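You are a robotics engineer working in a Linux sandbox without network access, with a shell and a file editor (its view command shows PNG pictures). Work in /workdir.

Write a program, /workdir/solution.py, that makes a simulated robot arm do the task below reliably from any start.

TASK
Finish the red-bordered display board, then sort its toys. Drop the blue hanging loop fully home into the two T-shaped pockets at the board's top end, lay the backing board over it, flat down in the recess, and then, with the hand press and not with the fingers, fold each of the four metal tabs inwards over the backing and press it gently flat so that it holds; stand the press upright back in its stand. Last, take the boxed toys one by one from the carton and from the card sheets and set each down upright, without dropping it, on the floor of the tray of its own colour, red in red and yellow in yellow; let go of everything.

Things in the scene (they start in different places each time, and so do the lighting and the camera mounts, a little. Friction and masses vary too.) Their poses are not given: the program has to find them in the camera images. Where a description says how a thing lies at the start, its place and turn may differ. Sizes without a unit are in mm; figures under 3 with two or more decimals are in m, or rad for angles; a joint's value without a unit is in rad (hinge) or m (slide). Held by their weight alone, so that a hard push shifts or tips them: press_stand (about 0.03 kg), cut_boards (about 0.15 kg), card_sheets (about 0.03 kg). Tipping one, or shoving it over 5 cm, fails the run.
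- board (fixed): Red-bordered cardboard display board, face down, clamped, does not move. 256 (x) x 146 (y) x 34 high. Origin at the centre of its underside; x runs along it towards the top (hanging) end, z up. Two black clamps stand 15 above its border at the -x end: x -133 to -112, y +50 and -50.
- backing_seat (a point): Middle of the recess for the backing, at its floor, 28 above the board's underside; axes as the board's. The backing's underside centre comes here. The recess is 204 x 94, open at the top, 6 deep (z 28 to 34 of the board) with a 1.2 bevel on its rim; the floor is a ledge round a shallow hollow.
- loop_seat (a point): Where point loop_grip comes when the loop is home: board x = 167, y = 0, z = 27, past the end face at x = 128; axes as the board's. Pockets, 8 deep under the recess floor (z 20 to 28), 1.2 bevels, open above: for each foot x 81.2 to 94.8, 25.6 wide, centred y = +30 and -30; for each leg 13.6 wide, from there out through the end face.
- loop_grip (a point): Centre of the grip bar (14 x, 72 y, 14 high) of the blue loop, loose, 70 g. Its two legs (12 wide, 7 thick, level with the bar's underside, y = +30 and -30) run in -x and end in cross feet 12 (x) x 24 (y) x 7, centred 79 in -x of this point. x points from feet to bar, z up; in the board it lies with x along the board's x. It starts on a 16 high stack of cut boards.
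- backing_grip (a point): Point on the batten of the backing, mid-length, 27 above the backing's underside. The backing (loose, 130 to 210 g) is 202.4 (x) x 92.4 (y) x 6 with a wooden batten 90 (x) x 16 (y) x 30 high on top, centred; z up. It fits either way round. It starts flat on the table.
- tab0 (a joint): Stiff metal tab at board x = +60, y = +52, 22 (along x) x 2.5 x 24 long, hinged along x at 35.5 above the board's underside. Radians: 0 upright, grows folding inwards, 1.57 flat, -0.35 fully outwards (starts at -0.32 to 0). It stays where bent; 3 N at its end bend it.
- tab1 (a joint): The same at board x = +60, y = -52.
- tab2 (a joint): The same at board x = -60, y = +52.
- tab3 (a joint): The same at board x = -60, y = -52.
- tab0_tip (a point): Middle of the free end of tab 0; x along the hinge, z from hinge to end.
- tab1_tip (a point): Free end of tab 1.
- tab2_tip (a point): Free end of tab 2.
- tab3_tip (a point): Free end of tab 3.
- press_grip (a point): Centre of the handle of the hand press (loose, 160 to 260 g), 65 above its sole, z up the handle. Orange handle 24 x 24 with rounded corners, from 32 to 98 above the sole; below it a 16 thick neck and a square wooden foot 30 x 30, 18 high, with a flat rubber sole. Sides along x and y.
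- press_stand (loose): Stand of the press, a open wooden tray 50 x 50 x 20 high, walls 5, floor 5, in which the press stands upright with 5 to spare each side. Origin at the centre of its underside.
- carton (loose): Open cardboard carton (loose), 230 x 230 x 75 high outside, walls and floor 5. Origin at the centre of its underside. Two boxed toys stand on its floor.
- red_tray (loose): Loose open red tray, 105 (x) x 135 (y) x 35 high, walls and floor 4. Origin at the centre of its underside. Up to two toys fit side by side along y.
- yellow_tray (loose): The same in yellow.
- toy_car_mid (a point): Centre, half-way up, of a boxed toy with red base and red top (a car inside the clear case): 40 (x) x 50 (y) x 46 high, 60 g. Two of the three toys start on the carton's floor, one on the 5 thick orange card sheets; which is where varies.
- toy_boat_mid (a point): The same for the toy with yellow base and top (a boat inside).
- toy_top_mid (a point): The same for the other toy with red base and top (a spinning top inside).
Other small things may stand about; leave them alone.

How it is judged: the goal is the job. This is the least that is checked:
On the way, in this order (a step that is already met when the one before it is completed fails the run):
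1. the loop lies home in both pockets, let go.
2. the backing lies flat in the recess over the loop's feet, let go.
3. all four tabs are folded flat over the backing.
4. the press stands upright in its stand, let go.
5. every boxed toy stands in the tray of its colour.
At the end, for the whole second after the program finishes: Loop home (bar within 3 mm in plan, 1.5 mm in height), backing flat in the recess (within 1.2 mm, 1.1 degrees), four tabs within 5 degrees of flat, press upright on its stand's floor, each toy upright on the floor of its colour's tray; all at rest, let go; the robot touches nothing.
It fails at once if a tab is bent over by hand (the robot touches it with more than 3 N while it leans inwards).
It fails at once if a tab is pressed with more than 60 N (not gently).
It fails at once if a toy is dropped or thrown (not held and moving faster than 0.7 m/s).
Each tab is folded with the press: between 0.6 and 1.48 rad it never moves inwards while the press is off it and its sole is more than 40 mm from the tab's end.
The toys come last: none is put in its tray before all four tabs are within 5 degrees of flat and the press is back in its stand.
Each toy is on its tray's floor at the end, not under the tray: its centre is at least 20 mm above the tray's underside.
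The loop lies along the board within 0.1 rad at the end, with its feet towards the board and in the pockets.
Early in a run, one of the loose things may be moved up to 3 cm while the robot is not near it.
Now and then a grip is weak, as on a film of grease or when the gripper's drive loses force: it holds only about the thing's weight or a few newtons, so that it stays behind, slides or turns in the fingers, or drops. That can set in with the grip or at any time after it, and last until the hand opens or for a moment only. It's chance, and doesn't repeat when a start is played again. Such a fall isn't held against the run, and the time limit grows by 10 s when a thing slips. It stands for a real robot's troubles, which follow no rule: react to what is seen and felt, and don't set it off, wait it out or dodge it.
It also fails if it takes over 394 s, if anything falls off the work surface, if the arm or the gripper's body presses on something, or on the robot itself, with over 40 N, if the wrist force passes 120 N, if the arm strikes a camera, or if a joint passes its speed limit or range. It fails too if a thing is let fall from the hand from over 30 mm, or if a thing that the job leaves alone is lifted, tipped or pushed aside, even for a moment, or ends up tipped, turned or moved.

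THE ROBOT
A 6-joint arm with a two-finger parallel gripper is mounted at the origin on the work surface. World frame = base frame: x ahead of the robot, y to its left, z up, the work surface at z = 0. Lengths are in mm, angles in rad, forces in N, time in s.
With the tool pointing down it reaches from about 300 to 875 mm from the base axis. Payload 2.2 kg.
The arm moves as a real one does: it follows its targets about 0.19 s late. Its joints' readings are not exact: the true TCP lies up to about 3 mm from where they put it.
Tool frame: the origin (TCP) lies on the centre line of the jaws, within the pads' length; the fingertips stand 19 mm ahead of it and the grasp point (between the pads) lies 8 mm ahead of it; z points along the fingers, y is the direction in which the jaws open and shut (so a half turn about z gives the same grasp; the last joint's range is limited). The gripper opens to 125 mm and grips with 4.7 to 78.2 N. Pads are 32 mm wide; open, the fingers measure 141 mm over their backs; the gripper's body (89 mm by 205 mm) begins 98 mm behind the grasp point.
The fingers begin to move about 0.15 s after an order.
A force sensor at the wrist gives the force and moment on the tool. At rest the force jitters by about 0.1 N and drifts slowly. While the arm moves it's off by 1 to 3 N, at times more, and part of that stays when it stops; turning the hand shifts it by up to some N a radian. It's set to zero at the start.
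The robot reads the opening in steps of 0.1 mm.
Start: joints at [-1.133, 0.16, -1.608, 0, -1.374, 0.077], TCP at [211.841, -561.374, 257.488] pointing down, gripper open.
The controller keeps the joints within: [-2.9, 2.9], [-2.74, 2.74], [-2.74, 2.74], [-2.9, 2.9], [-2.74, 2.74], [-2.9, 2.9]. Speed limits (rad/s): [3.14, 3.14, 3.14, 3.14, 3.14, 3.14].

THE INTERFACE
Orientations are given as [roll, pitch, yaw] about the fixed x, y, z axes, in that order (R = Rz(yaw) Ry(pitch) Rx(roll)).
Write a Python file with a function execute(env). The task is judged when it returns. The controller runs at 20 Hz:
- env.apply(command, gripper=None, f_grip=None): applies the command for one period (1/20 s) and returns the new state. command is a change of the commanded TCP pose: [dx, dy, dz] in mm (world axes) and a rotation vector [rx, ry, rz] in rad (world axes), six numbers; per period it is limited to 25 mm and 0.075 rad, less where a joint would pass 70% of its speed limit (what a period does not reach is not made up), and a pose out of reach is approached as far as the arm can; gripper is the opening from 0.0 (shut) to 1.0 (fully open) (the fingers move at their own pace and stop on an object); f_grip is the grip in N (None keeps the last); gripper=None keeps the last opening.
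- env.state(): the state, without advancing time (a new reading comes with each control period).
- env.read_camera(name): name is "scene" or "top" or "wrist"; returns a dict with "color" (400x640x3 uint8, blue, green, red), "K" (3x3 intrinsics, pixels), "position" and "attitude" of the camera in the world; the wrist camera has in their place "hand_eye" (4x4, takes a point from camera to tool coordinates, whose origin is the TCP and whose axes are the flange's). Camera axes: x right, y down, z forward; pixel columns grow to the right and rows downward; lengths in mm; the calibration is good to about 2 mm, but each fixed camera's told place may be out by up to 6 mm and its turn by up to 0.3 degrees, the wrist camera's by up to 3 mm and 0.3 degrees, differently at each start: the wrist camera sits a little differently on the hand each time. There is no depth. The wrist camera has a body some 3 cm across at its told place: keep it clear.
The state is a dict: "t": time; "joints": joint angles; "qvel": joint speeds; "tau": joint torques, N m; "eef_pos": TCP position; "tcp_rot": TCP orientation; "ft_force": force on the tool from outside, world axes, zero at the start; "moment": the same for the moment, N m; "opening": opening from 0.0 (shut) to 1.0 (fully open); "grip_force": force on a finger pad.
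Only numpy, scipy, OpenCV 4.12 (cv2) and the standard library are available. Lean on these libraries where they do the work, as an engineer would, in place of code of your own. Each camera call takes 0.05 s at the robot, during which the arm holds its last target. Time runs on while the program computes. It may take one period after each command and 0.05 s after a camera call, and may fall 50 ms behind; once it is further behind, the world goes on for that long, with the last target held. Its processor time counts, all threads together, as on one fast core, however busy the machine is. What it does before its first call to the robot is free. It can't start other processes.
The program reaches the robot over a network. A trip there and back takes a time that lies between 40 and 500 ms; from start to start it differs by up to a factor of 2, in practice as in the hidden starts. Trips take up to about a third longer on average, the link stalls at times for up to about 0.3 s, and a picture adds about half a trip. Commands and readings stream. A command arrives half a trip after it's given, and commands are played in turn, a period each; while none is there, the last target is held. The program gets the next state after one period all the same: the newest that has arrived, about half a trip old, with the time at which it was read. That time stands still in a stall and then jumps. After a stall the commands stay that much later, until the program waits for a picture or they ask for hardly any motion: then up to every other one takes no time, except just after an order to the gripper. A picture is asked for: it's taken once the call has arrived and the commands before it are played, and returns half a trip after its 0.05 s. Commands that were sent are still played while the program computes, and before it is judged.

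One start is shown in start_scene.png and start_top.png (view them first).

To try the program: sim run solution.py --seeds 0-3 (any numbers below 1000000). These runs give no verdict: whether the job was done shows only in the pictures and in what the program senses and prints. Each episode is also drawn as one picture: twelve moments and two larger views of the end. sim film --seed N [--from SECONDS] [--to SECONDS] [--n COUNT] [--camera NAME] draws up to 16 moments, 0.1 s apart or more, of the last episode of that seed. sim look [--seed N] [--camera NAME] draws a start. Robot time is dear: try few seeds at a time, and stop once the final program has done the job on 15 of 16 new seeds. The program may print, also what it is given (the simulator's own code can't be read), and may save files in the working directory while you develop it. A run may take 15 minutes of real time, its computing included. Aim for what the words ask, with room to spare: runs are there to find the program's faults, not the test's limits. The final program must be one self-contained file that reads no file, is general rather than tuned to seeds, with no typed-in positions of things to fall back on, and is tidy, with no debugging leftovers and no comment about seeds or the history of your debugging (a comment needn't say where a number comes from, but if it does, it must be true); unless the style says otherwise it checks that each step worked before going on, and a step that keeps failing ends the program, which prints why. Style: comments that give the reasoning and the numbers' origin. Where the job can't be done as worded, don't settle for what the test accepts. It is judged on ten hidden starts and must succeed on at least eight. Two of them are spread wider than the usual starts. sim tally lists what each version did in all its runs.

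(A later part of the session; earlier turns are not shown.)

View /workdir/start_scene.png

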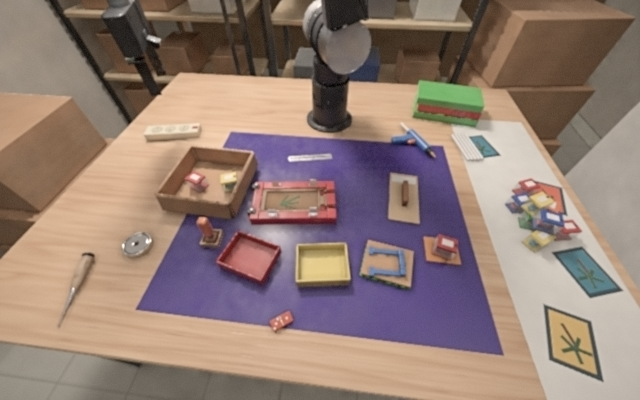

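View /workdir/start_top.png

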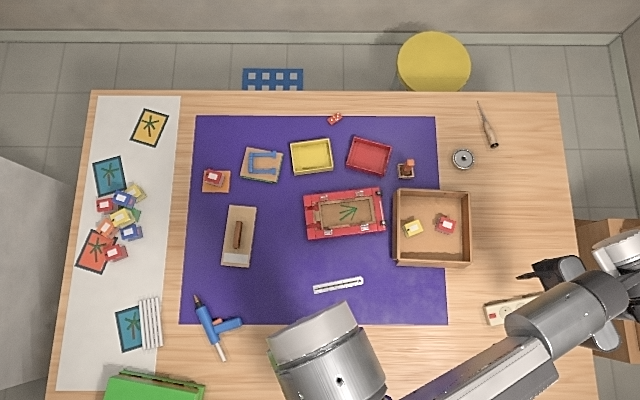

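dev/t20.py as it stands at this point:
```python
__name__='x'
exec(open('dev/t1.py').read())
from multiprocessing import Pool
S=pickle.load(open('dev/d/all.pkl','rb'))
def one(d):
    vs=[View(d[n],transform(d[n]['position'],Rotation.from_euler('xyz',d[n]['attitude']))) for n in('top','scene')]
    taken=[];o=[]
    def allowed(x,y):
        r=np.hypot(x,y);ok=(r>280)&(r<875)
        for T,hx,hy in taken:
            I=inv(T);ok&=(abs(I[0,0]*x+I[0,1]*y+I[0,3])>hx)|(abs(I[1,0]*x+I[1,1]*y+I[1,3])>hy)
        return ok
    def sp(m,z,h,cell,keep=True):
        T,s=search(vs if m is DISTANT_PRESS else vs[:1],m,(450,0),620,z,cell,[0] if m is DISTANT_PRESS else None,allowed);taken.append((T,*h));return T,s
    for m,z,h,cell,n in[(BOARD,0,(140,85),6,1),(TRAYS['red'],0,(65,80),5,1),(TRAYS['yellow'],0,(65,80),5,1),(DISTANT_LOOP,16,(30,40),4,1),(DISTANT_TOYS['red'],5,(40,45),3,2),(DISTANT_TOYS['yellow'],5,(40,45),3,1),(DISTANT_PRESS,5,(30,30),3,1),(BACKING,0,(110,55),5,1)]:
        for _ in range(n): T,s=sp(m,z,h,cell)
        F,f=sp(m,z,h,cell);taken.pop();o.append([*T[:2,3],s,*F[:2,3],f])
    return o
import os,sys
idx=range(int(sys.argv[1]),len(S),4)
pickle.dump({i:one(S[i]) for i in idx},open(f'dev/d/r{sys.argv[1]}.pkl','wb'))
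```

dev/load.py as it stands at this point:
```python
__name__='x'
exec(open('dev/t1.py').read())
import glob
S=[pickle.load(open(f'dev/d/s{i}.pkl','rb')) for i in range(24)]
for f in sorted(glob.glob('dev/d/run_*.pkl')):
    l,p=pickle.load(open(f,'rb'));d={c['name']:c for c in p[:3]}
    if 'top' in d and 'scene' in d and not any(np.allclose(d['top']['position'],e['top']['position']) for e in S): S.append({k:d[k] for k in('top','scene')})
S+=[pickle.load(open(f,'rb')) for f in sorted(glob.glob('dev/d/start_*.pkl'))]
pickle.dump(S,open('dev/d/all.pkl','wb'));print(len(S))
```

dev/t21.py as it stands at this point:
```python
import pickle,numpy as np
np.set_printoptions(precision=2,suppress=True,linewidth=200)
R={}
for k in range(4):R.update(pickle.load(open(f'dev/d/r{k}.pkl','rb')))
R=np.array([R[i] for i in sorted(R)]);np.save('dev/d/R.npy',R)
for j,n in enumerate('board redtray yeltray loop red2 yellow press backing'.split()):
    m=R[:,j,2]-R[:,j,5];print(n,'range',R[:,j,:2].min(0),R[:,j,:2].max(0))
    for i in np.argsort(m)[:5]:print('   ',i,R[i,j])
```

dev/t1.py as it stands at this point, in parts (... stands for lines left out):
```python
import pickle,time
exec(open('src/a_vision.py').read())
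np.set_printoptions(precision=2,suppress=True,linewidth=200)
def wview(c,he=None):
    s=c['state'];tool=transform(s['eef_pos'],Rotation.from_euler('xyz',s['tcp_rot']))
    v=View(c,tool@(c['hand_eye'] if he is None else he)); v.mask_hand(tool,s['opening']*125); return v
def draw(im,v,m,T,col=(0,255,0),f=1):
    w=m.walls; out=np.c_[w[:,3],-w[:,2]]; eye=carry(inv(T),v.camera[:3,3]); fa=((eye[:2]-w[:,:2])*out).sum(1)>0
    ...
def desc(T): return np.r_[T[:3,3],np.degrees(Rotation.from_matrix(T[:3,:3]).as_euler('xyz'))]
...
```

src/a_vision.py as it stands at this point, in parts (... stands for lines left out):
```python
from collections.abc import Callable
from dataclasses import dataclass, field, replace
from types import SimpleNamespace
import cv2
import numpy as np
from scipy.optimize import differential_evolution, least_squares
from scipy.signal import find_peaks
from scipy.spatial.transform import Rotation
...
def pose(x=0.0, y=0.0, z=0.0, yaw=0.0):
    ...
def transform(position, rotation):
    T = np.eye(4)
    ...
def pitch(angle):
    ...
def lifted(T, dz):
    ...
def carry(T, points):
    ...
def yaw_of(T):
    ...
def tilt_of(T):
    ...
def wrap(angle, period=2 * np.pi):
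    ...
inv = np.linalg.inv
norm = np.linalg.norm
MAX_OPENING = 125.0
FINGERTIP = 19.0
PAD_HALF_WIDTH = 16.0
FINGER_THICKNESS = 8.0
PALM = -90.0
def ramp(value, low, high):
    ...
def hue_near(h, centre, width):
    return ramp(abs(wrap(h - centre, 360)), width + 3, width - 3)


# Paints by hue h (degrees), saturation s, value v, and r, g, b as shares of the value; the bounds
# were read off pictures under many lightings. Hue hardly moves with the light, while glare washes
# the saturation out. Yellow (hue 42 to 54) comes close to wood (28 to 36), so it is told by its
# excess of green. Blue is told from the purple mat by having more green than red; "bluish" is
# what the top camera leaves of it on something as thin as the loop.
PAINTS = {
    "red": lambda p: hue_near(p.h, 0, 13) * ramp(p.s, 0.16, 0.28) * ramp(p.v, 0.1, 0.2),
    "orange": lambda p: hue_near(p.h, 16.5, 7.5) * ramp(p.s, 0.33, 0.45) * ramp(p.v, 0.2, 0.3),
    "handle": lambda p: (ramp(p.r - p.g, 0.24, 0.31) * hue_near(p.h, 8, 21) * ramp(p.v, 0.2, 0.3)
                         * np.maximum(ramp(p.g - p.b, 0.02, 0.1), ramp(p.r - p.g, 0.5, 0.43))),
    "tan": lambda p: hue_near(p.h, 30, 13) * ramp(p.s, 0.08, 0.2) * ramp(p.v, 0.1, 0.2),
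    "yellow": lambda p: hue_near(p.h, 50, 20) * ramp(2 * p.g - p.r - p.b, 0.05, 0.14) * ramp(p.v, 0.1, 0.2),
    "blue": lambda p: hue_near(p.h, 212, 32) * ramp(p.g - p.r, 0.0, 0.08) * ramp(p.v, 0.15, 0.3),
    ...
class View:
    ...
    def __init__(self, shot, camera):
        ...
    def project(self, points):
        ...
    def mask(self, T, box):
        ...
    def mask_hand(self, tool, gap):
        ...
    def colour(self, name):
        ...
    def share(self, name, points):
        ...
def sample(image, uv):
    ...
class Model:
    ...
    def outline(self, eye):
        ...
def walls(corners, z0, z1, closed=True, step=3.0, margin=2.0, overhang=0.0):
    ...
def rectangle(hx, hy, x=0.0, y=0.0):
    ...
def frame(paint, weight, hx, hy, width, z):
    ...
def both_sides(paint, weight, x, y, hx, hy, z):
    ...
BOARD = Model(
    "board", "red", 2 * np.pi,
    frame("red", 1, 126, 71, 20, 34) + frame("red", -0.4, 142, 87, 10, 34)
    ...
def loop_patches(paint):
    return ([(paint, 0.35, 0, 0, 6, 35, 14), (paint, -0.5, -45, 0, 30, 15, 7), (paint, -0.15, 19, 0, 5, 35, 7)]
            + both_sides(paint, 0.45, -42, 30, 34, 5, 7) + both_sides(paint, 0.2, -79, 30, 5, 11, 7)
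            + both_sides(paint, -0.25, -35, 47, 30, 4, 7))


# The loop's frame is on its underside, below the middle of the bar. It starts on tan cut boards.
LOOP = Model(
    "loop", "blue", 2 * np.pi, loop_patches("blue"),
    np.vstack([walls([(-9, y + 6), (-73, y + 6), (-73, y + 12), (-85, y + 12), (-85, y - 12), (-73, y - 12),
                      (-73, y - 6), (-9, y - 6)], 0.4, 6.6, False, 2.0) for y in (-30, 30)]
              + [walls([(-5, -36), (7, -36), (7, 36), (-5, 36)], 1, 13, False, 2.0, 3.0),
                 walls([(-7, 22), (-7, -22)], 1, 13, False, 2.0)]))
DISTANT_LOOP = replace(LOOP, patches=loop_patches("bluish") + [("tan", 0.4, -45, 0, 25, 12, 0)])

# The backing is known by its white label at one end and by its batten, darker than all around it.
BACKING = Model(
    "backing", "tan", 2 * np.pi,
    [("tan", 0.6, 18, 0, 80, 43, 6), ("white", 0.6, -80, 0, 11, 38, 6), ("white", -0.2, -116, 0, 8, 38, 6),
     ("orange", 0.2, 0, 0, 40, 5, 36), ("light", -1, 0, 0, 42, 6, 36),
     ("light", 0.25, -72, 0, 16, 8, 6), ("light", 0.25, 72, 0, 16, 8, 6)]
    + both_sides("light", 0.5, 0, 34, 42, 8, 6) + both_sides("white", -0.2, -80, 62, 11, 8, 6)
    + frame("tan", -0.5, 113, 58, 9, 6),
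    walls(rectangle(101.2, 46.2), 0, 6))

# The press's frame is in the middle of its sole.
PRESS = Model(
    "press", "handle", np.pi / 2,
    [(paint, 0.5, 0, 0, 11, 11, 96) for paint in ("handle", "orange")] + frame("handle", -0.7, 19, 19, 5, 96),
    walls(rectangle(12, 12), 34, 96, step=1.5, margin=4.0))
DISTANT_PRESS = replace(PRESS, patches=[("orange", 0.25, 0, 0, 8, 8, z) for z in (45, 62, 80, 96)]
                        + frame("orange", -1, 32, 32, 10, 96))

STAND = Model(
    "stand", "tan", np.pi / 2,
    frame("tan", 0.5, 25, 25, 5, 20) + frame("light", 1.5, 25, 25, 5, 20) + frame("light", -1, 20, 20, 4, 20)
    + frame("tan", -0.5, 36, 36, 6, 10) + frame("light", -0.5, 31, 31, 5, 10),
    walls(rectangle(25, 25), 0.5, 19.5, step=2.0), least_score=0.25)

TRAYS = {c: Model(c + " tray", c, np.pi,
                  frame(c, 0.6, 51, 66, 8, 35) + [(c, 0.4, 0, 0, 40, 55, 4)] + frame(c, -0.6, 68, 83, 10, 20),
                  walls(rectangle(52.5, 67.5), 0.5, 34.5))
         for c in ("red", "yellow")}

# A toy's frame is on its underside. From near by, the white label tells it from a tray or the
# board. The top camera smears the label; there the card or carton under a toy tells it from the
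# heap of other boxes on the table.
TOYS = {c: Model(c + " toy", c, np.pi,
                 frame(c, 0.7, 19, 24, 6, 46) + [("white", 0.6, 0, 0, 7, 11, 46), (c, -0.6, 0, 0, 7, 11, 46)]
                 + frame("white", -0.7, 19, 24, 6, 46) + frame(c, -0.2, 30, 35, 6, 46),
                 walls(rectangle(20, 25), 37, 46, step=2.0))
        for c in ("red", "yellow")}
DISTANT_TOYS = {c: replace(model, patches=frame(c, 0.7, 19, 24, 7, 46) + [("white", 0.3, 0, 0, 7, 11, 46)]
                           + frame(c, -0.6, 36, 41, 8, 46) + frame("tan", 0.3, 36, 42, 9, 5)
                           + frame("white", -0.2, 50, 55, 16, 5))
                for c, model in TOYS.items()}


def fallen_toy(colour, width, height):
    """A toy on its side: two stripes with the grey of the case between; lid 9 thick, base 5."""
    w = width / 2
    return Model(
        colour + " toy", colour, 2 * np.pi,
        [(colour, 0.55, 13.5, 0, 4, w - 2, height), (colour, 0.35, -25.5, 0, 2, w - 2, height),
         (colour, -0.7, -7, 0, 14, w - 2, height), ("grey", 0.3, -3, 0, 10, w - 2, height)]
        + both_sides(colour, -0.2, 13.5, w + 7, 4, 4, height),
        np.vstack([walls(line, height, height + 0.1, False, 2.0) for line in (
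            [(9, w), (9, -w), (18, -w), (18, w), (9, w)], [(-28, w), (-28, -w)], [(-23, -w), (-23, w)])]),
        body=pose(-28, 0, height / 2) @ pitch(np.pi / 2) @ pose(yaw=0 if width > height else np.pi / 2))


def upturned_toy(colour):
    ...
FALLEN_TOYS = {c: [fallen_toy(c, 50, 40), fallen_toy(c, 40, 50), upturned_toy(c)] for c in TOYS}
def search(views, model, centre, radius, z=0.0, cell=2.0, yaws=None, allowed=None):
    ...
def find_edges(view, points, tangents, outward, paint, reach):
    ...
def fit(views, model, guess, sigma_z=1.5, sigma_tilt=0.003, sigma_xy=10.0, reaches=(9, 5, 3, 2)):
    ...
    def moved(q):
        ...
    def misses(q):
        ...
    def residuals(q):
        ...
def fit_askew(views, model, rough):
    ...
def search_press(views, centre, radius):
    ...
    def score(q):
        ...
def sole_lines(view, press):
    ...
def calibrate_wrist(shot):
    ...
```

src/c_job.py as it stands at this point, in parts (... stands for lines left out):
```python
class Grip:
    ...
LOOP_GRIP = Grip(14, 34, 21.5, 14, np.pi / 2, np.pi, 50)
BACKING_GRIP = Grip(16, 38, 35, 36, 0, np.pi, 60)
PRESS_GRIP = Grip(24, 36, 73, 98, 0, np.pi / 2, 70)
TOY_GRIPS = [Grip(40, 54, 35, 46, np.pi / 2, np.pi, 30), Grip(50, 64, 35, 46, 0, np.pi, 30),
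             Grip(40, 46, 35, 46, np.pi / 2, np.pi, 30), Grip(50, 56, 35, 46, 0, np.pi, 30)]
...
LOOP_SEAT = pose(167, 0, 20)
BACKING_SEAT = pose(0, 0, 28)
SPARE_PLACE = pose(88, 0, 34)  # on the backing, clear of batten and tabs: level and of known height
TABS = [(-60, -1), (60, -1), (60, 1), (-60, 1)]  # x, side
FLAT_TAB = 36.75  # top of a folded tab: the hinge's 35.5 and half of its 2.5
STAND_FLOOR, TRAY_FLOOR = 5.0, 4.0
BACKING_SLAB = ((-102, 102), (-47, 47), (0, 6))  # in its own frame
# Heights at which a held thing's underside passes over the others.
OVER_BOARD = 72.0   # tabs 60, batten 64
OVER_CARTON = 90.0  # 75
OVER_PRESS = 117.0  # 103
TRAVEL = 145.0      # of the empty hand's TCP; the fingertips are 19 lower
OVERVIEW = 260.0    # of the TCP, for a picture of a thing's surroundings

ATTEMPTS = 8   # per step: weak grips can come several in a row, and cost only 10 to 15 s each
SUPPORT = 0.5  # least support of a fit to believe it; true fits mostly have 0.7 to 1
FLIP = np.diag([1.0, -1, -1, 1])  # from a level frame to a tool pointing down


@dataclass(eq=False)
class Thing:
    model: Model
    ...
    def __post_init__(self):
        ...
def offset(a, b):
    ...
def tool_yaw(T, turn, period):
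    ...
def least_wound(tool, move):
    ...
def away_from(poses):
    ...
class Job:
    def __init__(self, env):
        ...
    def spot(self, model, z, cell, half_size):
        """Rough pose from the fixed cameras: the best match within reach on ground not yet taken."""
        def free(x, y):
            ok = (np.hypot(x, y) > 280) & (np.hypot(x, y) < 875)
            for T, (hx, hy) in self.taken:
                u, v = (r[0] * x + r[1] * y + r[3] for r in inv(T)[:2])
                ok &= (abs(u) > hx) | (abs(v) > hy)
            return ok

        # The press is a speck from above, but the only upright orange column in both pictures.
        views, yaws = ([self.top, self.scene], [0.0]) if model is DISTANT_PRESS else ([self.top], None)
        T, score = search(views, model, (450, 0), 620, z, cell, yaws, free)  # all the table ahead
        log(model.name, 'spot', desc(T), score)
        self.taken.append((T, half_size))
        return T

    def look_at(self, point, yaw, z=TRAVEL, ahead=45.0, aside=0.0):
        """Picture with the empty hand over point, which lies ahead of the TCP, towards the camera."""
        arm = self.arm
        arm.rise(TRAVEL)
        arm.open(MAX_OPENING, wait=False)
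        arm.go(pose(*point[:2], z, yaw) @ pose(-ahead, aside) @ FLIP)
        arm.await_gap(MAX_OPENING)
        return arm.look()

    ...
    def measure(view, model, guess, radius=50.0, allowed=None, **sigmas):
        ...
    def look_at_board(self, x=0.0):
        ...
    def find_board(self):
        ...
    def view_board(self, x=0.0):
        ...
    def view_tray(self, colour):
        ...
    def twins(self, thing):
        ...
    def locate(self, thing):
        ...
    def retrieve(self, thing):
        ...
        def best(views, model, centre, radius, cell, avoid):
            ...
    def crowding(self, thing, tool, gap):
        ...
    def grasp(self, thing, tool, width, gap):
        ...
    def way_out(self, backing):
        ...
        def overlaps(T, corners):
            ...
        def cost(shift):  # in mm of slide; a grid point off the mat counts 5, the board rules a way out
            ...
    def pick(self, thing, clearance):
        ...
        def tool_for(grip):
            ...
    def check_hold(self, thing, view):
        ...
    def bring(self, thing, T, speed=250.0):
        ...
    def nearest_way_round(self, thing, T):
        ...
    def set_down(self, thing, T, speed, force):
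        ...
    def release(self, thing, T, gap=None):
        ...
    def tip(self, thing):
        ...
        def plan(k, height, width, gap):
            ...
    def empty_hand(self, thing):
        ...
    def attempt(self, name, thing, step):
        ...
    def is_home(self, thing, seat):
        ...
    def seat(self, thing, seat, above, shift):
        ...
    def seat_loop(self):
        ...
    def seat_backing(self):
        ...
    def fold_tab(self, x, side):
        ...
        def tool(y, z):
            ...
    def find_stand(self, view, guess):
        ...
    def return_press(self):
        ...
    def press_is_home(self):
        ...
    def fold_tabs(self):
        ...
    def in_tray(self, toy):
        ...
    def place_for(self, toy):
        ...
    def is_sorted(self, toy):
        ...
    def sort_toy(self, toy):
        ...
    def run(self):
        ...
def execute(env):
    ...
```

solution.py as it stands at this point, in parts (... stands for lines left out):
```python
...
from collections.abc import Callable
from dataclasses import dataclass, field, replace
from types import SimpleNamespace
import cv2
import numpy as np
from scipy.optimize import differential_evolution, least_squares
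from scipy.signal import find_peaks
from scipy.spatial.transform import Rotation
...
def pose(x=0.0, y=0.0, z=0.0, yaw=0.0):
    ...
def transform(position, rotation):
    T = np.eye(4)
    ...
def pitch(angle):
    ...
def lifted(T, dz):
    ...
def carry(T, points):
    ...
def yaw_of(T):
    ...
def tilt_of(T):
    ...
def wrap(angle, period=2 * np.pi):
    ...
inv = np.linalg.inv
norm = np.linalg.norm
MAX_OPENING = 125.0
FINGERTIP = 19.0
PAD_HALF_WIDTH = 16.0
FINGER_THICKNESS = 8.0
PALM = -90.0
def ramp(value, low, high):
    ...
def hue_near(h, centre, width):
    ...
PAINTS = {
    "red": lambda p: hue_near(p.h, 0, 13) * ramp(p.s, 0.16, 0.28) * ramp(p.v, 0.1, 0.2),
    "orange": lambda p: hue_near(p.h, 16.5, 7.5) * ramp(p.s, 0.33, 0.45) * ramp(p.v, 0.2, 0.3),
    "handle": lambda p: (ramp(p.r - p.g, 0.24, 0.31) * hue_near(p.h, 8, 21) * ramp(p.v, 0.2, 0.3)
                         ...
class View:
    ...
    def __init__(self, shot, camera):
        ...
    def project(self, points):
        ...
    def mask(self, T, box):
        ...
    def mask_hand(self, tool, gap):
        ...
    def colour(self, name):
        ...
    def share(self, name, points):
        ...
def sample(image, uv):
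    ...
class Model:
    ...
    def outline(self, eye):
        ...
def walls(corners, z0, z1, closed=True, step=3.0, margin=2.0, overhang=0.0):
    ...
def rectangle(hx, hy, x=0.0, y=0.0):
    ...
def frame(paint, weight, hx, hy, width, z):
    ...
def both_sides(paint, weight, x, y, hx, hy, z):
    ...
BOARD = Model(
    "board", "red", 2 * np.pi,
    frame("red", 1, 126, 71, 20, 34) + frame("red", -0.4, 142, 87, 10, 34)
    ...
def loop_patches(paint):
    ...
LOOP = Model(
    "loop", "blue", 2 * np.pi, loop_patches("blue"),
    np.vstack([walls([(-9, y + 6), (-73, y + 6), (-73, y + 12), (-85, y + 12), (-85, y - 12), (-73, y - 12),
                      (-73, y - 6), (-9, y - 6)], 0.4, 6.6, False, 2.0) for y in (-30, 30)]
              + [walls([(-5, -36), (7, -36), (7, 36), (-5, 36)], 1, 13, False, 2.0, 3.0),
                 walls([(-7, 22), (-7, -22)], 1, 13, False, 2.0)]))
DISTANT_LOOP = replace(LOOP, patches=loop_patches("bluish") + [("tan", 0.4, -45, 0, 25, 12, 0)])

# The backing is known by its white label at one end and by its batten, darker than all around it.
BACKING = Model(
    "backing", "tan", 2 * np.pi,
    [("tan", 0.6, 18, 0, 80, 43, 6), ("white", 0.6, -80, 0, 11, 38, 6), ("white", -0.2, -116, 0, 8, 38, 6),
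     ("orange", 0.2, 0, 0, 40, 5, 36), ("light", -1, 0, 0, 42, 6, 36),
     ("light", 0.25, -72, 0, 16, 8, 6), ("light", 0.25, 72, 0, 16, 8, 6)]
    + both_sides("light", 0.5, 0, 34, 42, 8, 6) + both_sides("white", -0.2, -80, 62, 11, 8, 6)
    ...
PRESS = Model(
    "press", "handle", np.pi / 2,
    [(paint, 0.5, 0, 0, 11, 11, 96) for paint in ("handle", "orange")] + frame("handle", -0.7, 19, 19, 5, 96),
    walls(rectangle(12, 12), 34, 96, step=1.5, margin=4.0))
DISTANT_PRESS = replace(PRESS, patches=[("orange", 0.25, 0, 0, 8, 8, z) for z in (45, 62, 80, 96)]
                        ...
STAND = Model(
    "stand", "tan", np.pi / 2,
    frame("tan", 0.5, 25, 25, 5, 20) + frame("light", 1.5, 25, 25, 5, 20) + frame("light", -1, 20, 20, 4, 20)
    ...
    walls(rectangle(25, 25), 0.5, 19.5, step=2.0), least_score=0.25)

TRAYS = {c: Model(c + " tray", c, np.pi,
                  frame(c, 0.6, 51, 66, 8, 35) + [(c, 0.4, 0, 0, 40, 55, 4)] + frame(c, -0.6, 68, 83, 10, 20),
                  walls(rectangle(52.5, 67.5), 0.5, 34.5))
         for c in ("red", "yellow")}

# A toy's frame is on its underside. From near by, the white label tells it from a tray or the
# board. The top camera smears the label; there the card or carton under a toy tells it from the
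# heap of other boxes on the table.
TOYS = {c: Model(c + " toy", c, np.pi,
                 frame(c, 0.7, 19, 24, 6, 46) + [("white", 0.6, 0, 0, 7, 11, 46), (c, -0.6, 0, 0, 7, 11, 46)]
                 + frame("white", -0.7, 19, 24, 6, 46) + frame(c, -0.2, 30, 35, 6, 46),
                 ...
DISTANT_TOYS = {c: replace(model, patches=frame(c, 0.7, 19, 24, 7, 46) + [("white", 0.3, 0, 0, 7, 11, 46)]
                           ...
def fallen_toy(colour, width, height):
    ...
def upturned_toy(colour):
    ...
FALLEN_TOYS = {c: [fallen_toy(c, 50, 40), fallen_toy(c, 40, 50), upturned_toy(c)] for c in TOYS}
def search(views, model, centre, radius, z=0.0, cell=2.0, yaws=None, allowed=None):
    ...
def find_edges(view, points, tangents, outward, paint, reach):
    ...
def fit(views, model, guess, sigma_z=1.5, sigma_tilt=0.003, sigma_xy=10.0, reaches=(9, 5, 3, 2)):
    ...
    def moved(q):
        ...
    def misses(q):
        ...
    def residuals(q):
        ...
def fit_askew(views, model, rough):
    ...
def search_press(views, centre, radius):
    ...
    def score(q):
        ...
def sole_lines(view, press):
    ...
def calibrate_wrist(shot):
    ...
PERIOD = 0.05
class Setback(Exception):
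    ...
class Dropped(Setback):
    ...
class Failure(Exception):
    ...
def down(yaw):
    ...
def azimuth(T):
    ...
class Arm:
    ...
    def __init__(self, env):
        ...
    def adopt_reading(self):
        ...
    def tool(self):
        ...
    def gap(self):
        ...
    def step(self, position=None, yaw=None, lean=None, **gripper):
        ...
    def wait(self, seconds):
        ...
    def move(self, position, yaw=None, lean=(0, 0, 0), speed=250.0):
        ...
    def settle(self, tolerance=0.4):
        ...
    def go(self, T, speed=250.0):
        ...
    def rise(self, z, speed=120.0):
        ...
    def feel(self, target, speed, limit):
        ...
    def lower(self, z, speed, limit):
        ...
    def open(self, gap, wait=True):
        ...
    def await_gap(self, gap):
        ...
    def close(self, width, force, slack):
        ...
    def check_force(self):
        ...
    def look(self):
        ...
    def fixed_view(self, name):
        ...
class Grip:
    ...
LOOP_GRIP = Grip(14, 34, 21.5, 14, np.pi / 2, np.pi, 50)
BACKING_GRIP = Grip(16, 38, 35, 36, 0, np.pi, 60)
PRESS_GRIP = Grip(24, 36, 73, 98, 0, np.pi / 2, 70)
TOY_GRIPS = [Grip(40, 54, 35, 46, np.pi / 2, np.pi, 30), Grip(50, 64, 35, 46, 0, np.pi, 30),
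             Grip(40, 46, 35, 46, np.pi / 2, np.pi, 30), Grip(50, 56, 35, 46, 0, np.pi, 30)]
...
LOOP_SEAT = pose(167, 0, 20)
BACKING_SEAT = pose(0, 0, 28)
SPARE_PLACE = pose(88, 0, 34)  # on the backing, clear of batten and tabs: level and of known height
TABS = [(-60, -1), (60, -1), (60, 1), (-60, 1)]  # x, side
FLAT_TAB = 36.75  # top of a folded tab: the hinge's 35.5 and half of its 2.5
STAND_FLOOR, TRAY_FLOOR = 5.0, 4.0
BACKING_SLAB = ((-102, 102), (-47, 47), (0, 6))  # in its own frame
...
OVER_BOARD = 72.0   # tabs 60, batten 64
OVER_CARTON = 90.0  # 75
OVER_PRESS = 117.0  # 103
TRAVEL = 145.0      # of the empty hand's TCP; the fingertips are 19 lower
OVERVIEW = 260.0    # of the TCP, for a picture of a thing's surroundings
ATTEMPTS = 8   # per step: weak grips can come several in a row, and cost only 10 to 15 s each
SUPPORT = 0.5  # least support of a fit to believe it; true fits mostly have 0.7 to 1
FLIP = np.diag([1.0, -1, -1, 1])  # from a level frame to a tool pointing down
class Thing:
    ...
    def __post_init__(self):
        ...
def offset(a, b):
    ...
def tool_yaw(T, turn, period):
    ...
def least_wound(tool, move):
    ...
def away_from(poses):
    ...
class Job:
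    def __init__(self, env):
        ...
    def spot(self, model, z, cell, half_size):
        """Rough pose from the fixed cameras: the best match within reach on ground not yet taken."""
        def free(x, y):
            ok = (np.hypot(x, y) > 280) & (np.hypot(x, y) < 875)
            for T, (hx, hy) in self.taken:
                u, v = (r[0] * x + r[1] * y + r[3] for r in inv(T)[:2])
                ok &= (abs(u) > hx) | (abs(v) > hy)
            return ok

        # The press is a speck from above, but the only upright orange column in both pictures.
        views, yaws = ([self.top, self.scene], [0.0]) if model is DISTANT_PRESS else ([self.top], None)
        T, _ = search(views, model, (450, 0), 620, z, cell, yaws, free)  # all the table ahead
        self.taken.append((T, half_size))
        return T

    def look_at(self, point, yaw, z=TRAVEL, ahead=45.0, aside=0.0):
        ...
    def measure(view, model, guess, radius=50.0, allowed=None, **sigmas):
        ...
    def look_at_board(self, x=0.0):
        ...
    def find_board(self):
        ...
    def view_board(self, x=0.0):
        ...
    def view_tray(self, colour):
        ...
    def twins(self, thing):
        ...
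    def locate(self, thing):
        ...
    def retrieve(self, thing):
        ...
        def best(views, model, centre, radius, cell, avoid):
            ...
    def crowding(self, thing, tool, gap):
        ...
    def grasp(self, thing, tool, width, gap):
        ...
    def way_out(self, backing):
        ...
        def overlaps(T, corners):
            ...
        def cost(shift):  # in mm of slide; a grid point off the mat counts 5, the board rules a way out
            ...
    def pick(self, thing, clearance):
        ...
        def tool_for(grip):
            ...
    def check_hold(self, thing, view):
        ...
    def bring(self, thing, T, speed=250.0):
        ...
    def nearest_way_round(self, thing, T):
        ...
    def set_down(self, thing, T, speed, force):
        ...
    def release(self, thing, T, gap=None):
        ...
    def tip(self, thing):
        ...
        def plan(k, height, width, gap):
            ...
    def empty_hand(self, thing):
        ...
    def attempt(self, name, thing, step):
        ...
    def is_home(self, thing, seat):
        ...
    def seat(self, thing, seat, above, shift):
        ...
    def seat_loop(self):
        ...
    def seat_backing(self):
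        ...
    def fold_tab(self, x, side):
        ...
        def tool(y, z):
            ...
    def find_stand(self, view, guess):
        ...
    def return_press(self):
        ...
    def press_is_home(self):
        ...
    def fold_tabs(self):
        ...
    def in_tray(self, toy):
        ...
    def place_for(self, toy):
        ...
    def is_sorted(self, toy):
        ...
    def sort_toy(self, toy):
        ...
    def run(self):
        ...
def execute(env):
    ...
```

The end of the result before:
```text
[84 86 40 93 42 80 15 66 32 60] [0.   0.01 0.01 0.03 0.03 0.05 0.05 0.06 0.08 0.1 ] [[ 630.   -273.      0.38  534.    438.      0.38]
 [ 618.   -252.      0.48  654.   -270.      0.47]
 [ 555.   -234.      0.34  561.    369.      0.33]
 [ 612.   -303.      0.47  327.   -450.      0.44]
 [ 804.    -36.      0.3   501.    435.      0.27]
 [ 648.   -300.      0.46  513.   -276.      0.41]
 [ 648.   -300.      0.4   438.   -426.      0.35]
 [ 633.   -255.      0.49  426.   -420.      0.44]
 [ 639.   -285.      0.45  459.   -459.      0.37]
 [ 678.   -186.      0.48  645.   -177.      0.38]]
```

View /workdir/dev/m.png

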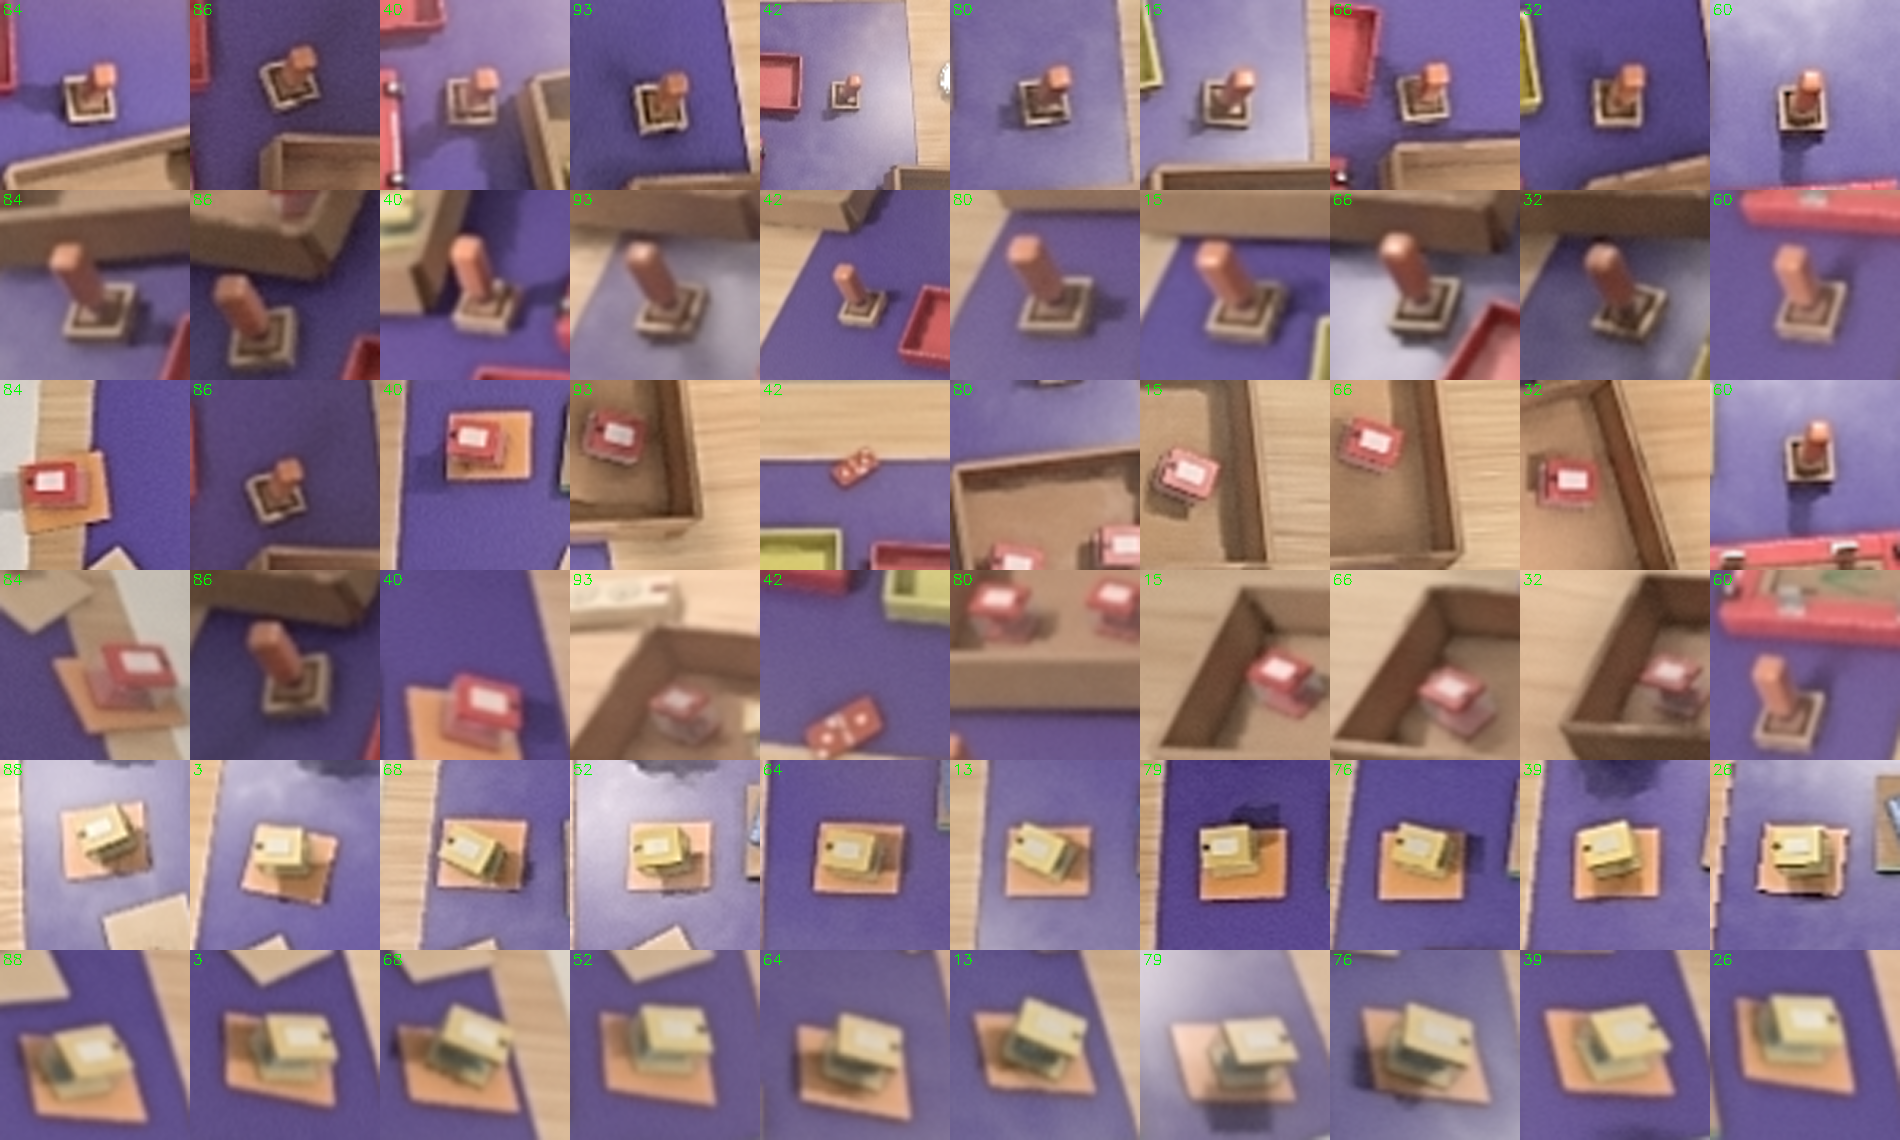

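```bash
cd /workdir; cat > dev/t23.py <<'E'
__name__='x'
exec(open('dev/t1.py').read())
import sys
S=pickle.load(open('dev/d/all.pkl','rb'));R=np.load('dev/d/R.npy')
R[88,5,:2]=(590,370);R[42,6,:2]=(640,-280)
PAINTS['warm']=lambda p: hue_near(p.h,6,18)*ramp(p.s,.25,.4)*ramp(p.v,.15,.25)
PAINTS['pale']=lambda p: hue_near(p.h,52,17)*ramp(2*p.g-p.r-p.b,.02,.09)*ramp(p.v,.1,.2)
def P(paint,neg,tan,dark,light=0):
    return replace(PRESS,patches=[(paint,.25,0,0,8,8,z) for z in(45,62,80,96)]+frame(paint,-neg,32,32,10,96)+frame('tan',tan,26,26,8,20)+frame('light',-dark,19,19,6,12)+frame('light',dark,27,27,6,20)+frame('tan',-light,46,46,10,10))
def Y(c,a,w,n,t,nw):
    return replace(TOYS['yellow'],patches=frame(c,a,19,24,7,46)+[("white",w,0,0,7,11,46)]+frame(c,-n,36,41,8,46)+frame("tan",t,36,42,9,5)+frame("white",-nw,50,55,16,5))
V=eval(sys.argv[2]);k=int(sys.argv[1]);out={}
for i in range(k,len(S),4):
    d=S[i];vs=[View(d[n],transform(d[n]['position'],Rotation.from_euler('xyz',d[n]['attitude']))) for n in('top','scene')]
    o=[]
    for j,nv,e in V:
        m=eval(e);ex=[(R[i,0,:2],90),(R[i,1,:2],75),(R[i,2,:2],75),(R[i,j,:2],60)]
        def al(x,y):
            r=np.hypot(x,y);ok=(r>280)&(r<875)
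            for c,q in ex: ok&=np.hypot(x-c[0],y-c[1])>q
            return ok
        yaws=[0.] if j==6 else None
        T,s=search(vs[:nv],m,R[i,j,:2],45,5,3,yaws);F,f=search(vs[:nv],m,(450,0),620,5,3,yaws,al);o.append([s,f,*F[:2,3],norm(T[:2,3]-R[i,j,:2])])
    out[i]=o
pickle.dump(out,open(f'dev/d/r{k}.pkl','wb'))
E
cat > dev/t24.sh <<'E'
for k in 0 1 2 3; do python3 dev/t23.py $k "$1" & done; wait
python3 - "$1" <<'F'
import pickle,numpy as np,sys
np.set_printoptions(precision=2,suppress=True,linewidth=200)
R={}
for k in range(4):R.update(pickle.load(open(f'dev/d/r{k}.pkl','rb')))
R=np.array([R[i] for i in sorted(R)])
for j,v in enumerate(eval(sys.argv[1])):
    m=(R[:,j,0]-R[:,j,1])/np.median(R[:,j,0]);k=np.argsort(m)[:4];print(v,'med',np.median(m).round(2),m[k],k,R[k,j,2:4].round().tolist(),'off',np.sort(R[:,j,4])[-3:])
F
E
sh dev/t24.sh "[(6,2,\"P('orange',1,0,0)\"),(6,2,\"P('warm',1,0,0)\"),(6,2,\"P('handle',1,0,0)\"),(6,2,\"P('warm',1,.4,0)\"),(6,2,\"P('warm',1,.4,1,.2)\"),(6,2,\"P('warm',1.5,.5,0,.4)\"),(5,1,\"Y('yellow',1,.15,.8,.15,.1)\"),(5,2,\"Y('yellow',1,.15,.8,.15,.1)\"),(5,1,\"Y('pale',1,.2,.8,.2,.1)\"),(5,2,\"Y('pale',1,.2,.8,.2,.1)\")]"
```

```text
(6, 2, "P('orange',1,0,0)") med 0.41 [-0.22 -0.15 -0.13 -0.08] [84 42 40 80] [[489.0, -390.0], [504.0, 441.0], [486.0, -495.0], [438.0, -390.0]] off [ 0.    0.   16.16]
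(6, 2, "P('warm',1,0,0)") med 0.08 [-0.23 -0.12 -0.12 -0.11] [84  8 49  1] [[498.0, 0.0], [528.0, -105.0], [516.0, -120.0], [522.0, -147.0]] off [13.42 24.19 34.99]
(6, 2, "P('handle',1,0,0)") med 0.28 [-0.12 -0.03  0.04  0.06] [32 50 29 66] [[327.0, -285.0], [522.0, -105.0], [417.0, -321.0], [363.0, -420.0]] off [10.82 22.85 34.99]
(6, 2, "P('warm',1,.4,0)") med 0.07 [-0.23 -0.17 -0.15 -0.14] [84 83  8 86] [[492.0, 0.0], [510.0, -90.0], [510.0, -108.0], [531.0, -120.0]] off [15.   24.19 34.99]
(6, 2, "P('warm',1,.4,1,.2)") med 0.15 [-0.13 -0.1  -0.08 -0.08] [ 8 86 57 84] [[510.0, -108.0], [531.0, -120.0], [480.0, -153.0], [492.0, 6.0]] off [16.16 20.12 36.25]
(6, 2, "P('warm',1.5,.5,0,.4)") med 0.24 [-0.19 -0.14 -0.14 -0.11] [84  8 40 57] [[495.0, 0.0], [510.0, -108.0], [609.0, 345.0], [480.0, -153.0]] off [17.49 24.19 37.59]
(5, 1, "Y('yellow',1,.15,.8,.15,.1)") med 0.49 [-0.13 -0.05  0.22  0.22] [88  3 79 19] [[-41.0, 369.0], [-52.0, 359.0], [-45.0, 363.0], [-45.0, 372.0]] off [ 4.24  4.24 26.83]
(5, 2, "Y('yellow',1,.15,.8,.15,.1)") med 0.41 [-0.15 -0.08 -0.02  0.06] [88  3 79 64] [[-39.0, 367.0], [-51.0, 363.0], [-29.0, 380.0], [-34.0, 374.0]] off [ 9.49 12.37 28.3 ]
(5, 1, "Y('pale',1,.2,.8,.2,.1)") med 0.45 [0.09 0.23 0.23 0.23] [88  3 28 79] [[185.0, -559.0], [-52.0, 359.0], [765.0, 370.0], [753.0, 364.0]] off [ 6.    6.   26.83]
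(5, 2, "Y('pale',1,.2,.8,.2,.1)") med 0.42 [0.09 0.11 0.11 0.14] [79 48 88  3] [[751.0, 364.0], [782.0, 359.0], [-37.0, 366.0], [577.0, 601.0]] off [12.37 12.37 26.83]
```

```bash
cd /workdir; cat > dev/t25.py <<'E'
__name__='x'
exec(open('dev/t1.py').read())
import sys
from scipy.optimize import linprog
S=pickle.load(open('dev/d/all.pkl','rb'));R=np.load('dev/d/R.npy')
R[88,5,:2]=(590,370);R[42,6,:2]=(640,-280)
PAINTS['warm']=lambda p: hue_near(p.h,6,18)*ramp(p.s,.25,.4)*ramp(p.v,.15,.25)
PAINTS['pale']=lambda p: hue_near(p.h,52,17)*ramp(2*p.g-p.r-p.b,.02,.09)*ramp(p.v,.1,.2)
mode=sys.argv[1];nv=int(sys.argv[2])
if mode=='press':
    j=6;yaws=[0.];F={}
    for c in('orange','handle','warm','red','tan'):
        F[c+' col']=[(c,.25,0,0,8,8,z) for z in(45,62,80,96)];F[c+' ring']=frame(c,1,32,32,10,96)
    F['tan rim']=frame('tan',1,26,26,8,20);F['tan out']=frame('tan',1,46,46,10,10);F['rimlight']=frame('light',1,27,27,6,20)+frame('light',-1,19,19,6,12)
    F['toplight']=[('light',1,0,0,8,8,96)]+frame('light',-1,32,32,10,96);F['white col']=[('white',.25,0,0,8,8,z) for z in(45,62,80,96)]
    w=np.array([{'orange col':1,'orange ring':-1}.get(k,0) for k in F],float)
else:
    j=5;yaws=None;F={}
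    for c in('yellow','pale','white','tan'):
        F[c+' lid']=frame(c,1,19,24,7,46);F[c+' label']=[(c,1,0,0,7,11,46)]
    for c in('yellow','pale'):F[c+' ring']=frame(c,1,36,41,8,46)
    F['tan ground']=frame('tan',1,36,42,9,5);F['white far']=frame('white',1,50,55,16,5);F['labellight']=[('light',1,0,0,7,11,46)]+frame('light',-1,36,41,8,46)
    w=np.array([{'pale lid':1,'white label':.2,'pale ring':-.8,'tan ground':.2,'white far':-.1}.get(k,0) for k in F],float)
def model(w): return replace(PRESS if j==6 else TOYS['yellow'],patches=[(p[0],p[1]*a,*p[2:]) for a,k in zip(w,F) if abs(a)>1e-6 for p in F[k]])
def views(d): return [View(d[n],transform(d[n]['position'],Rotation.from_euler('xyz',d[n]['attitude']))) for n in('top','scene')][:nv]
def feat(vs,T): return np.array([search(vs,replace(PRESS,patches=F[k]),T[:2,3],1,5,3,[yaw_of(T)])[1] for k in F])
B=[search(views(d)[:1],BOARD,R[i,0,:2],10,0,6)[0] for i,d in enumerate(S)]
D=[]
for it in range(5):
    m=model(w);mg=[];pos=[]
    for i,d in enumerate(S):
        vs=views(d);ex=[(R[i,1,:2],70),(R[i,2,:2],70),(R[i,j,:2],55)];I=inv(B[i])
        def al(x,y):
            r=np.hypot(x,y);ok=(r>280)&(r<875)&(x>150)&((abs(I[0,0]*x+I[0,1]*y+I[0,3])>140)|(abs(I[1,0]*x+I[1,1]*y+I[1,3])>85))
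            for c,q in ex: ok&=np.hypot(x-c[0],y-c[1])>q
            return ok
        T,s=search(vs,m,R[i,j,:2],45 if i in(42,88) else 15,5,3,yaws);ft=feat(vs,T);pos.append(ft)
        for n in range(2):
            G,f=search(vs,m,(500,0),600,5,3,yaws,al);ex.append((G[:2,3],40));D.append((i,feat(vs,G)))
            if n==0: mg.append(s-f)
    mg=np.array(mg);print(it,{k:round(a,2) for k,a in zip(F,w) if abs(a)>.005},'med true',np.median(np.array(pos)@w).round(2),'margins',np.sort(mg)[:5],np.argsort(mg)[:5],np.median(mg).round(2),flush=True)
    A=np.array([pos[i]-f for i,f in D]);n=len(F);ids=np.array([i for i,_ in D]);N=len(S)
    E_=np.eye(N)[ids]
    r=linprog(np.r_[np.ones(2*n)*.7,np.ones(N)],A_ub=np.c_[-A,A,-E_],b_ub=-np.ones(len(A))*.4)
    w=r.x[:n]-r.x[n:2*n]
E
python3 dev/t25.py press 2 > dev/a1.txt & python3 dev/t25.py toy 1 > dev/a2.txt &  python3 dev/t25.py toy 2 > dev/a3.txt & wait; cat dev/a1.txt dev/a2.txt dev/a3.txt
```

```text
0 {'orange col': np.float64(1.0), 'orange ring': np.float64(-1.0)} med true 0.67 margins [-0.14 -0.1  -0.08 -0.05  0.03] [84 42 40 80 93] 0.27
1 {'orange col': np.float64(0.29), 'handle col': np.float64(0.97), 'tan out': np.float64(-0.72), 'toplight': np.float64(0.88)} med true 1.32 margins [-0.12  0.06  0.22  0.25  0.27] [86 90 61 37 81] 0.69
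2 {'orange col': np.float64(0.66), 'handle col': np.float64(0.51), 'handle ring': np.float64(-0.38), 'tan out': np.float64(-0.34), 'toplight': np.float64(0.73)} med true 1.1 margins [-0.    0.18  0.32  0.35  0.39] [86 42 90 60 77] 0.63
3 {'orange col': np.float64(0.65), 'handle col': np.float64(0.57), 'handle ring': np.float64(-0.55), 'tan ring': np.float64(-0.05), 'tan out': np.float64(-0.2), 'toplight': np.float64(0.76)} med true 1.1 margins [0.   0.19 0.36 0.39 0.4 ] [86 42 60 55 37] 0.61
4 {'orange col': np.float64(0.64), 'handle col': np.float64(0.57), 'handle ring': np.float64(-0.55), 'tan ring': np.float64(-0.04), 'tan out': np.float64(-0.2), 'toplight': np.float64(0.76)} med true 1.1 margins [-0.    0.19  0.36  0.39  0.4 ] [86 42 60 55 77] 0.61
0 {'pale lid': np.float64(1.0), 'white label': np.float64(0.2), 'pale ring': np.float64(-0.8), 'tan ground': np.float64(0.2), 'white far': np.float64(-0.1)} med true 1.21 margins [0.16 0.27 0.29 0.29 0.29] [88 28 79 97 64] 0.68
1 {'yellow lid': np.float64(0.34), 'pale lid': np.float64(0.41), 'white label': np.float64(0.03), 'tan lid': np.float64(0.06), 'tan ground': np.float64(0.5)} med true 1.25 margins [0.13 0.23 0.24 0.27 0.32] [88 64  3 68 18] 0.57
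2 {'yellow lid': np.float64(0.46), 'pale lid': np.float64(0.19), 'pale label': np.float64(0.05), 'white label': np.float64(0.39), 'tan lid': np.float64(0.16), 'pale ring': np.float64(-0.04), 'tan ground': np.float64(0.49)} med true 1.39 margins [0.19 0.2  0.21 0.22 0.27] [88 68 64  3 34] 0.47
3 {'yellow lid': np.float64(0.3), 'pale lid': np.float64(0.46), 'white label': np.float64(0.16), 'tan lid': np.float64(0.15), 'pale ring': np.float64(-0.27), 'tan ground': np.float64(0.33), 'white far': np.float64(0.03)} med true 1.15 margins [0.3  0.4  0.4  0.41 0.42] [88  3 18 64 28] 0.58
4 {'yellow lid': np.float64(0.23), 'pale lid': np.float64(0.54), 'white label': np.float64(0.13), 'tan lid': np.float64(0.13), 'pale ring': np.float64(-0.32), 'tan ground': np.float64(0.31)} med true 1.12 margins [0.29 0.39 0.4  0.4  0.4 ] [88  3 28 18 64] 0.59
0 {'pale lid': np.float64(1.0), 'white label': np.float64(0.2), 'pale ring': np.float64(-0.8), 'tan ground': np.float64(0.2), 'white far': np.float64(-0.1)} med true 1.03 margins [0.09 0.11 0.14 0.14 0.17] [79 48 64 88 89] 0.46
1 {'pale lid': np.float64(0.66), 'white label': np.float64(0.09), 'tan ground': np.float64(0.69), 'labellight': np.float64(0.46)} med true 1.37 margins [0.16 0.21 0.21 0.21 0.24] [30 79 88  3 32] 0.49
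2 {'yellow lid': np.float64(0.51), 'pale lid': np.float64(0.54), 'white label': np.float64(0.41), 'tan ground': np.float64(0.64), 'labellight': np.float64(0.28)} med true 1.65 margins [0.25 0.27 0.34 0.34 0.35] [64 79 88 32  3] 0.68
3 {'yellow lid': np.float64(0.41), 'pale lid': np.float64(0.5), 'white label': np.float64(0.38), 'tan lid': np.float64(0.03), 'tan label': np.float64(0.08), 'tan ground': np.float64(0.57), 'labellight': np.float64(0.63)} med true 1.66 margins [0.31 0.39 0.4  0.4  0.4 ] [79 30 70 64 28] 0.68
4 {'yellow lid': np.float64(0.32), 'pale lid': np.float64(0.59), 'white label': np.float64(0.35), 'tan label': np.float64(0.09), 'tan ground': np.float64(0.61), 'labellight': np.float64(0.64)} med true 1.67 margins [0.3  0.39 0.4  0.4  0.4 ] [79 30 26 64 70] 0.68
```

```bash
cd /workdir; python3 - <<'E'
def R(a,b):
    global s
    assert a in s,a
    s=s.replace(a,b)
p='src/a_vision.py';s=open(p).read()
R('''    "blue": lambda''','''    "yellowish": lambda p: hue_near(p.h, 52, 17) * ramp(2 * p.g - p.r - p.b, 0.02, 0.09) * ramp(p.v, 0.1, 0.2),
    "blue": lambda''')
R('''# excess of green. Blue is told from the purple mat by having more green than red; "bluish" is
# what the top camera leaves of it on something as thin as the loop.''','''# excess of green. Blue is told from the purple mat by having more green than red. "Yellowish" and
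# "bluish" are what the top camera leaves of these on something as small as a lid or the loop.''')
a=s.index('DISTANT_PRESS =');b=s.index('STAND = Model')
s=s[:a]+'''# From afar it is an orange column with a light top. The weights of this model and of the distant
# toys are rounded from a fit that set them apart from all else in some hundred pictures of the table.
DISTANT_PRESS = replace(
    PRESS, patches=[(paint, 0.15, 0, 0, 8, 8, z) for paint in ("handle", "orange") for z in (45, 62, 80, 96)]
    + [("light", 0.75, 0, 0, 8, 8, 96)] + frame("light", -0.75, 32, 32, 10, 96)
    + frame("handle", -0.55, 32, 32, 10, 96) + frame("tan", -0.2, 46, 46, 10, 10))

'''+s[b:]
a=s.index('DISTANT_TOYS =');b=s.index('def fallen_toy')
s=s[:a]+'''DISTANT_TOYS = {c: replace(TOYS[c], patches=frame(c, 0.3, 19, 24, 7, 46) + frame(faint, 0.5, 19, 24, 7, 46)
                           + [("white", 0.15, 0, 0, 7, 11, 46)] + frame(faint, -0.4, 36, 41, 8, 46)
                           + frame("tan", 0.3, 36, 42, 9, 5))
                for c, faint in (("red", "red"), ("yellow", "yellowish"))}


'''+s[b:]
open(p,'w').write(s)
p='src/c_job.py';s=open(p).read()
R("ok = (np.hypot(x, y) > 280) & (np.hypot(x, y) < 875)","ok = (np.hypot(x, y) > 280) & (np.hypot(x, y) < 875) & (x > 150)")
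R("the best match within reach on ground not yet taken","the best match ahead, in reach, on ground not yet taken")
R("  # all the table ahead","")
R('''        arm.go(pose(*point[:2], z, yaw) @ pose(-ahead, aside) @ FLIP)
''','''        tool = pose(*point[:2], z, yaw) @ pose(-ahead, aside) @ FLIP
        tool[:2, 3] *= np.clip(norm(tool[:2, 3]), *REACH) / norm(tool[:2, 3])
        if abs(azimuth(tool) - azimuth(arm.tool)) > 1.3:  # a straight line might pass too near the base
            arm.go(pose(z=z, yaw=(azimuth(tool) + azimuth(arm.tool)) / 2) @ pose(np.mean(REACH)) @ FLIP)
        arm.go(tool)
''')
R('''
ATTEMPTS = 8''','''
REACH = (320.0, 860.0)  # from the base axis, a little inside the arm's 300 to 875
ATTEMPTS = 8''')
open(p,'w').write(s)
E
sed -i 's/ok=(r>280)&(r<875)$/ok=(r>280)\&(r<875)\&(x>150)/' dev/t20.py; cp dev/d/R.npy dev/d/R0.npy; for k in 0 1 2 3; do python3 dev/t20.py $k & done; wait; python3 dev/t21.py | tail -24; python3 -c "
import numpy as np;np.set_printoptions(precision=2,suppress=True)
A,B=np.load('dev/d/R0.npy'),np.load('dev/d/R.npy')
for j in (5,6,7):
    d=np.linalg.norm(A[:,j,:2]-B[:,j,:2],axis=1);k=np.argsort(-d)[:4];print(j,k,d[k],B[k,j,:2])
k=np.argsort(B[:,6,1])[:5];print(B[k,6]);print(B[:,6,2].min(),B[:,6,5].max())"
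```

```text
red2 range [ 341.02 -435.  ] [678.02 483.  ]
    94 [ 575.56  374.44    0.84  189.41 -534.17    0.51]
    11 [ 519.    453.      0.83  175.92 -541.32    0.49]
    18 [ 584.95  391.      0.84  182.82 -532.99    0.5 ]
    77 [ 678.02  221.43    0.87  179.25 -529.87    0.49]
    63 [ 665.96  294.54    0.87  185.18 -539.27    0.49]
yellow range [ 321.2 -510. ] [612.   485.54]
    88 [ 609.    357.      0.69  187.7  -557.68    0.59]
    3 [ 585.59  363.76    0.78  191.23 -562.54    0.55]
    64 [ 586.66  354.33    0.82  166.48 -545.62    0.57]
    68 [ 564.8   405.35    0.85  177.86 -532.79    0.53]
    79 [603.   363.     0.92 754.15 364.8    0.57]
press range [ 525. -390.] [ 699. -147.]
    42 [ 654.   -273.      0.65  798.    -33.      0.42]
    86 [ 651.   -267.      0.96  543.   -270.      0.64]
    37 [ 573.   -384.      0.91  504.   -333.      0.52]
    77 [ 651.   -270.      0.85  708.    165.      0.45]
    28 [ 654.   -291.      1.07  510.   -192.      0.65]
backing range [314.47 181.1 ] [514.02 450.89]
    63 [ 405.34  450.89    1.11  500.05 -465.5     0.78]
    28 [ 356.05  437.81    1.21  571.8  -414.11    0.84]
    13 [360.46 425.95   1.03 319.91 473.81   0.63]
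    78 [ 370.    405.      1.32  484.59 -423.59    0.91]
    16 [371.3  402.87   1.19 756.8  431.86   0.78]
5 [88 79 55 63] [849.16   4.83   4.57   4.19] [[ 609.    357.  ]
 [ 603.    363.  ]
 [ 441.44 -363.73]
 [ 402.37 -339.52]]
6 [42 86 55 57] [280.48  36.25  20.12  15.  ] [[ 654. -273.]
 [ 651. -267.]
 [ 678. -213.]
 [ 528. -255.]]
7 [0 1 2 3] [0. 0. 0. 0.] [[364.39 267.76]
 [392.78 305.33]
 [345.   250.  ]
 [394.51 344.45]]
[[ 573.   -390.      1.05  858.    -33.      0.42]
 [ 561.   -390.      0.83  507.    327.      0.4 ]
 [ 567.   -390.      1.    348.   -153.      0.55]
 [ 600.   -390.      1.11  861.    -30.      0.39]
 [ 606.   -387.      0.97  594.    351.      0.42]]
0.6495091915130615 0.6545881628990173
```

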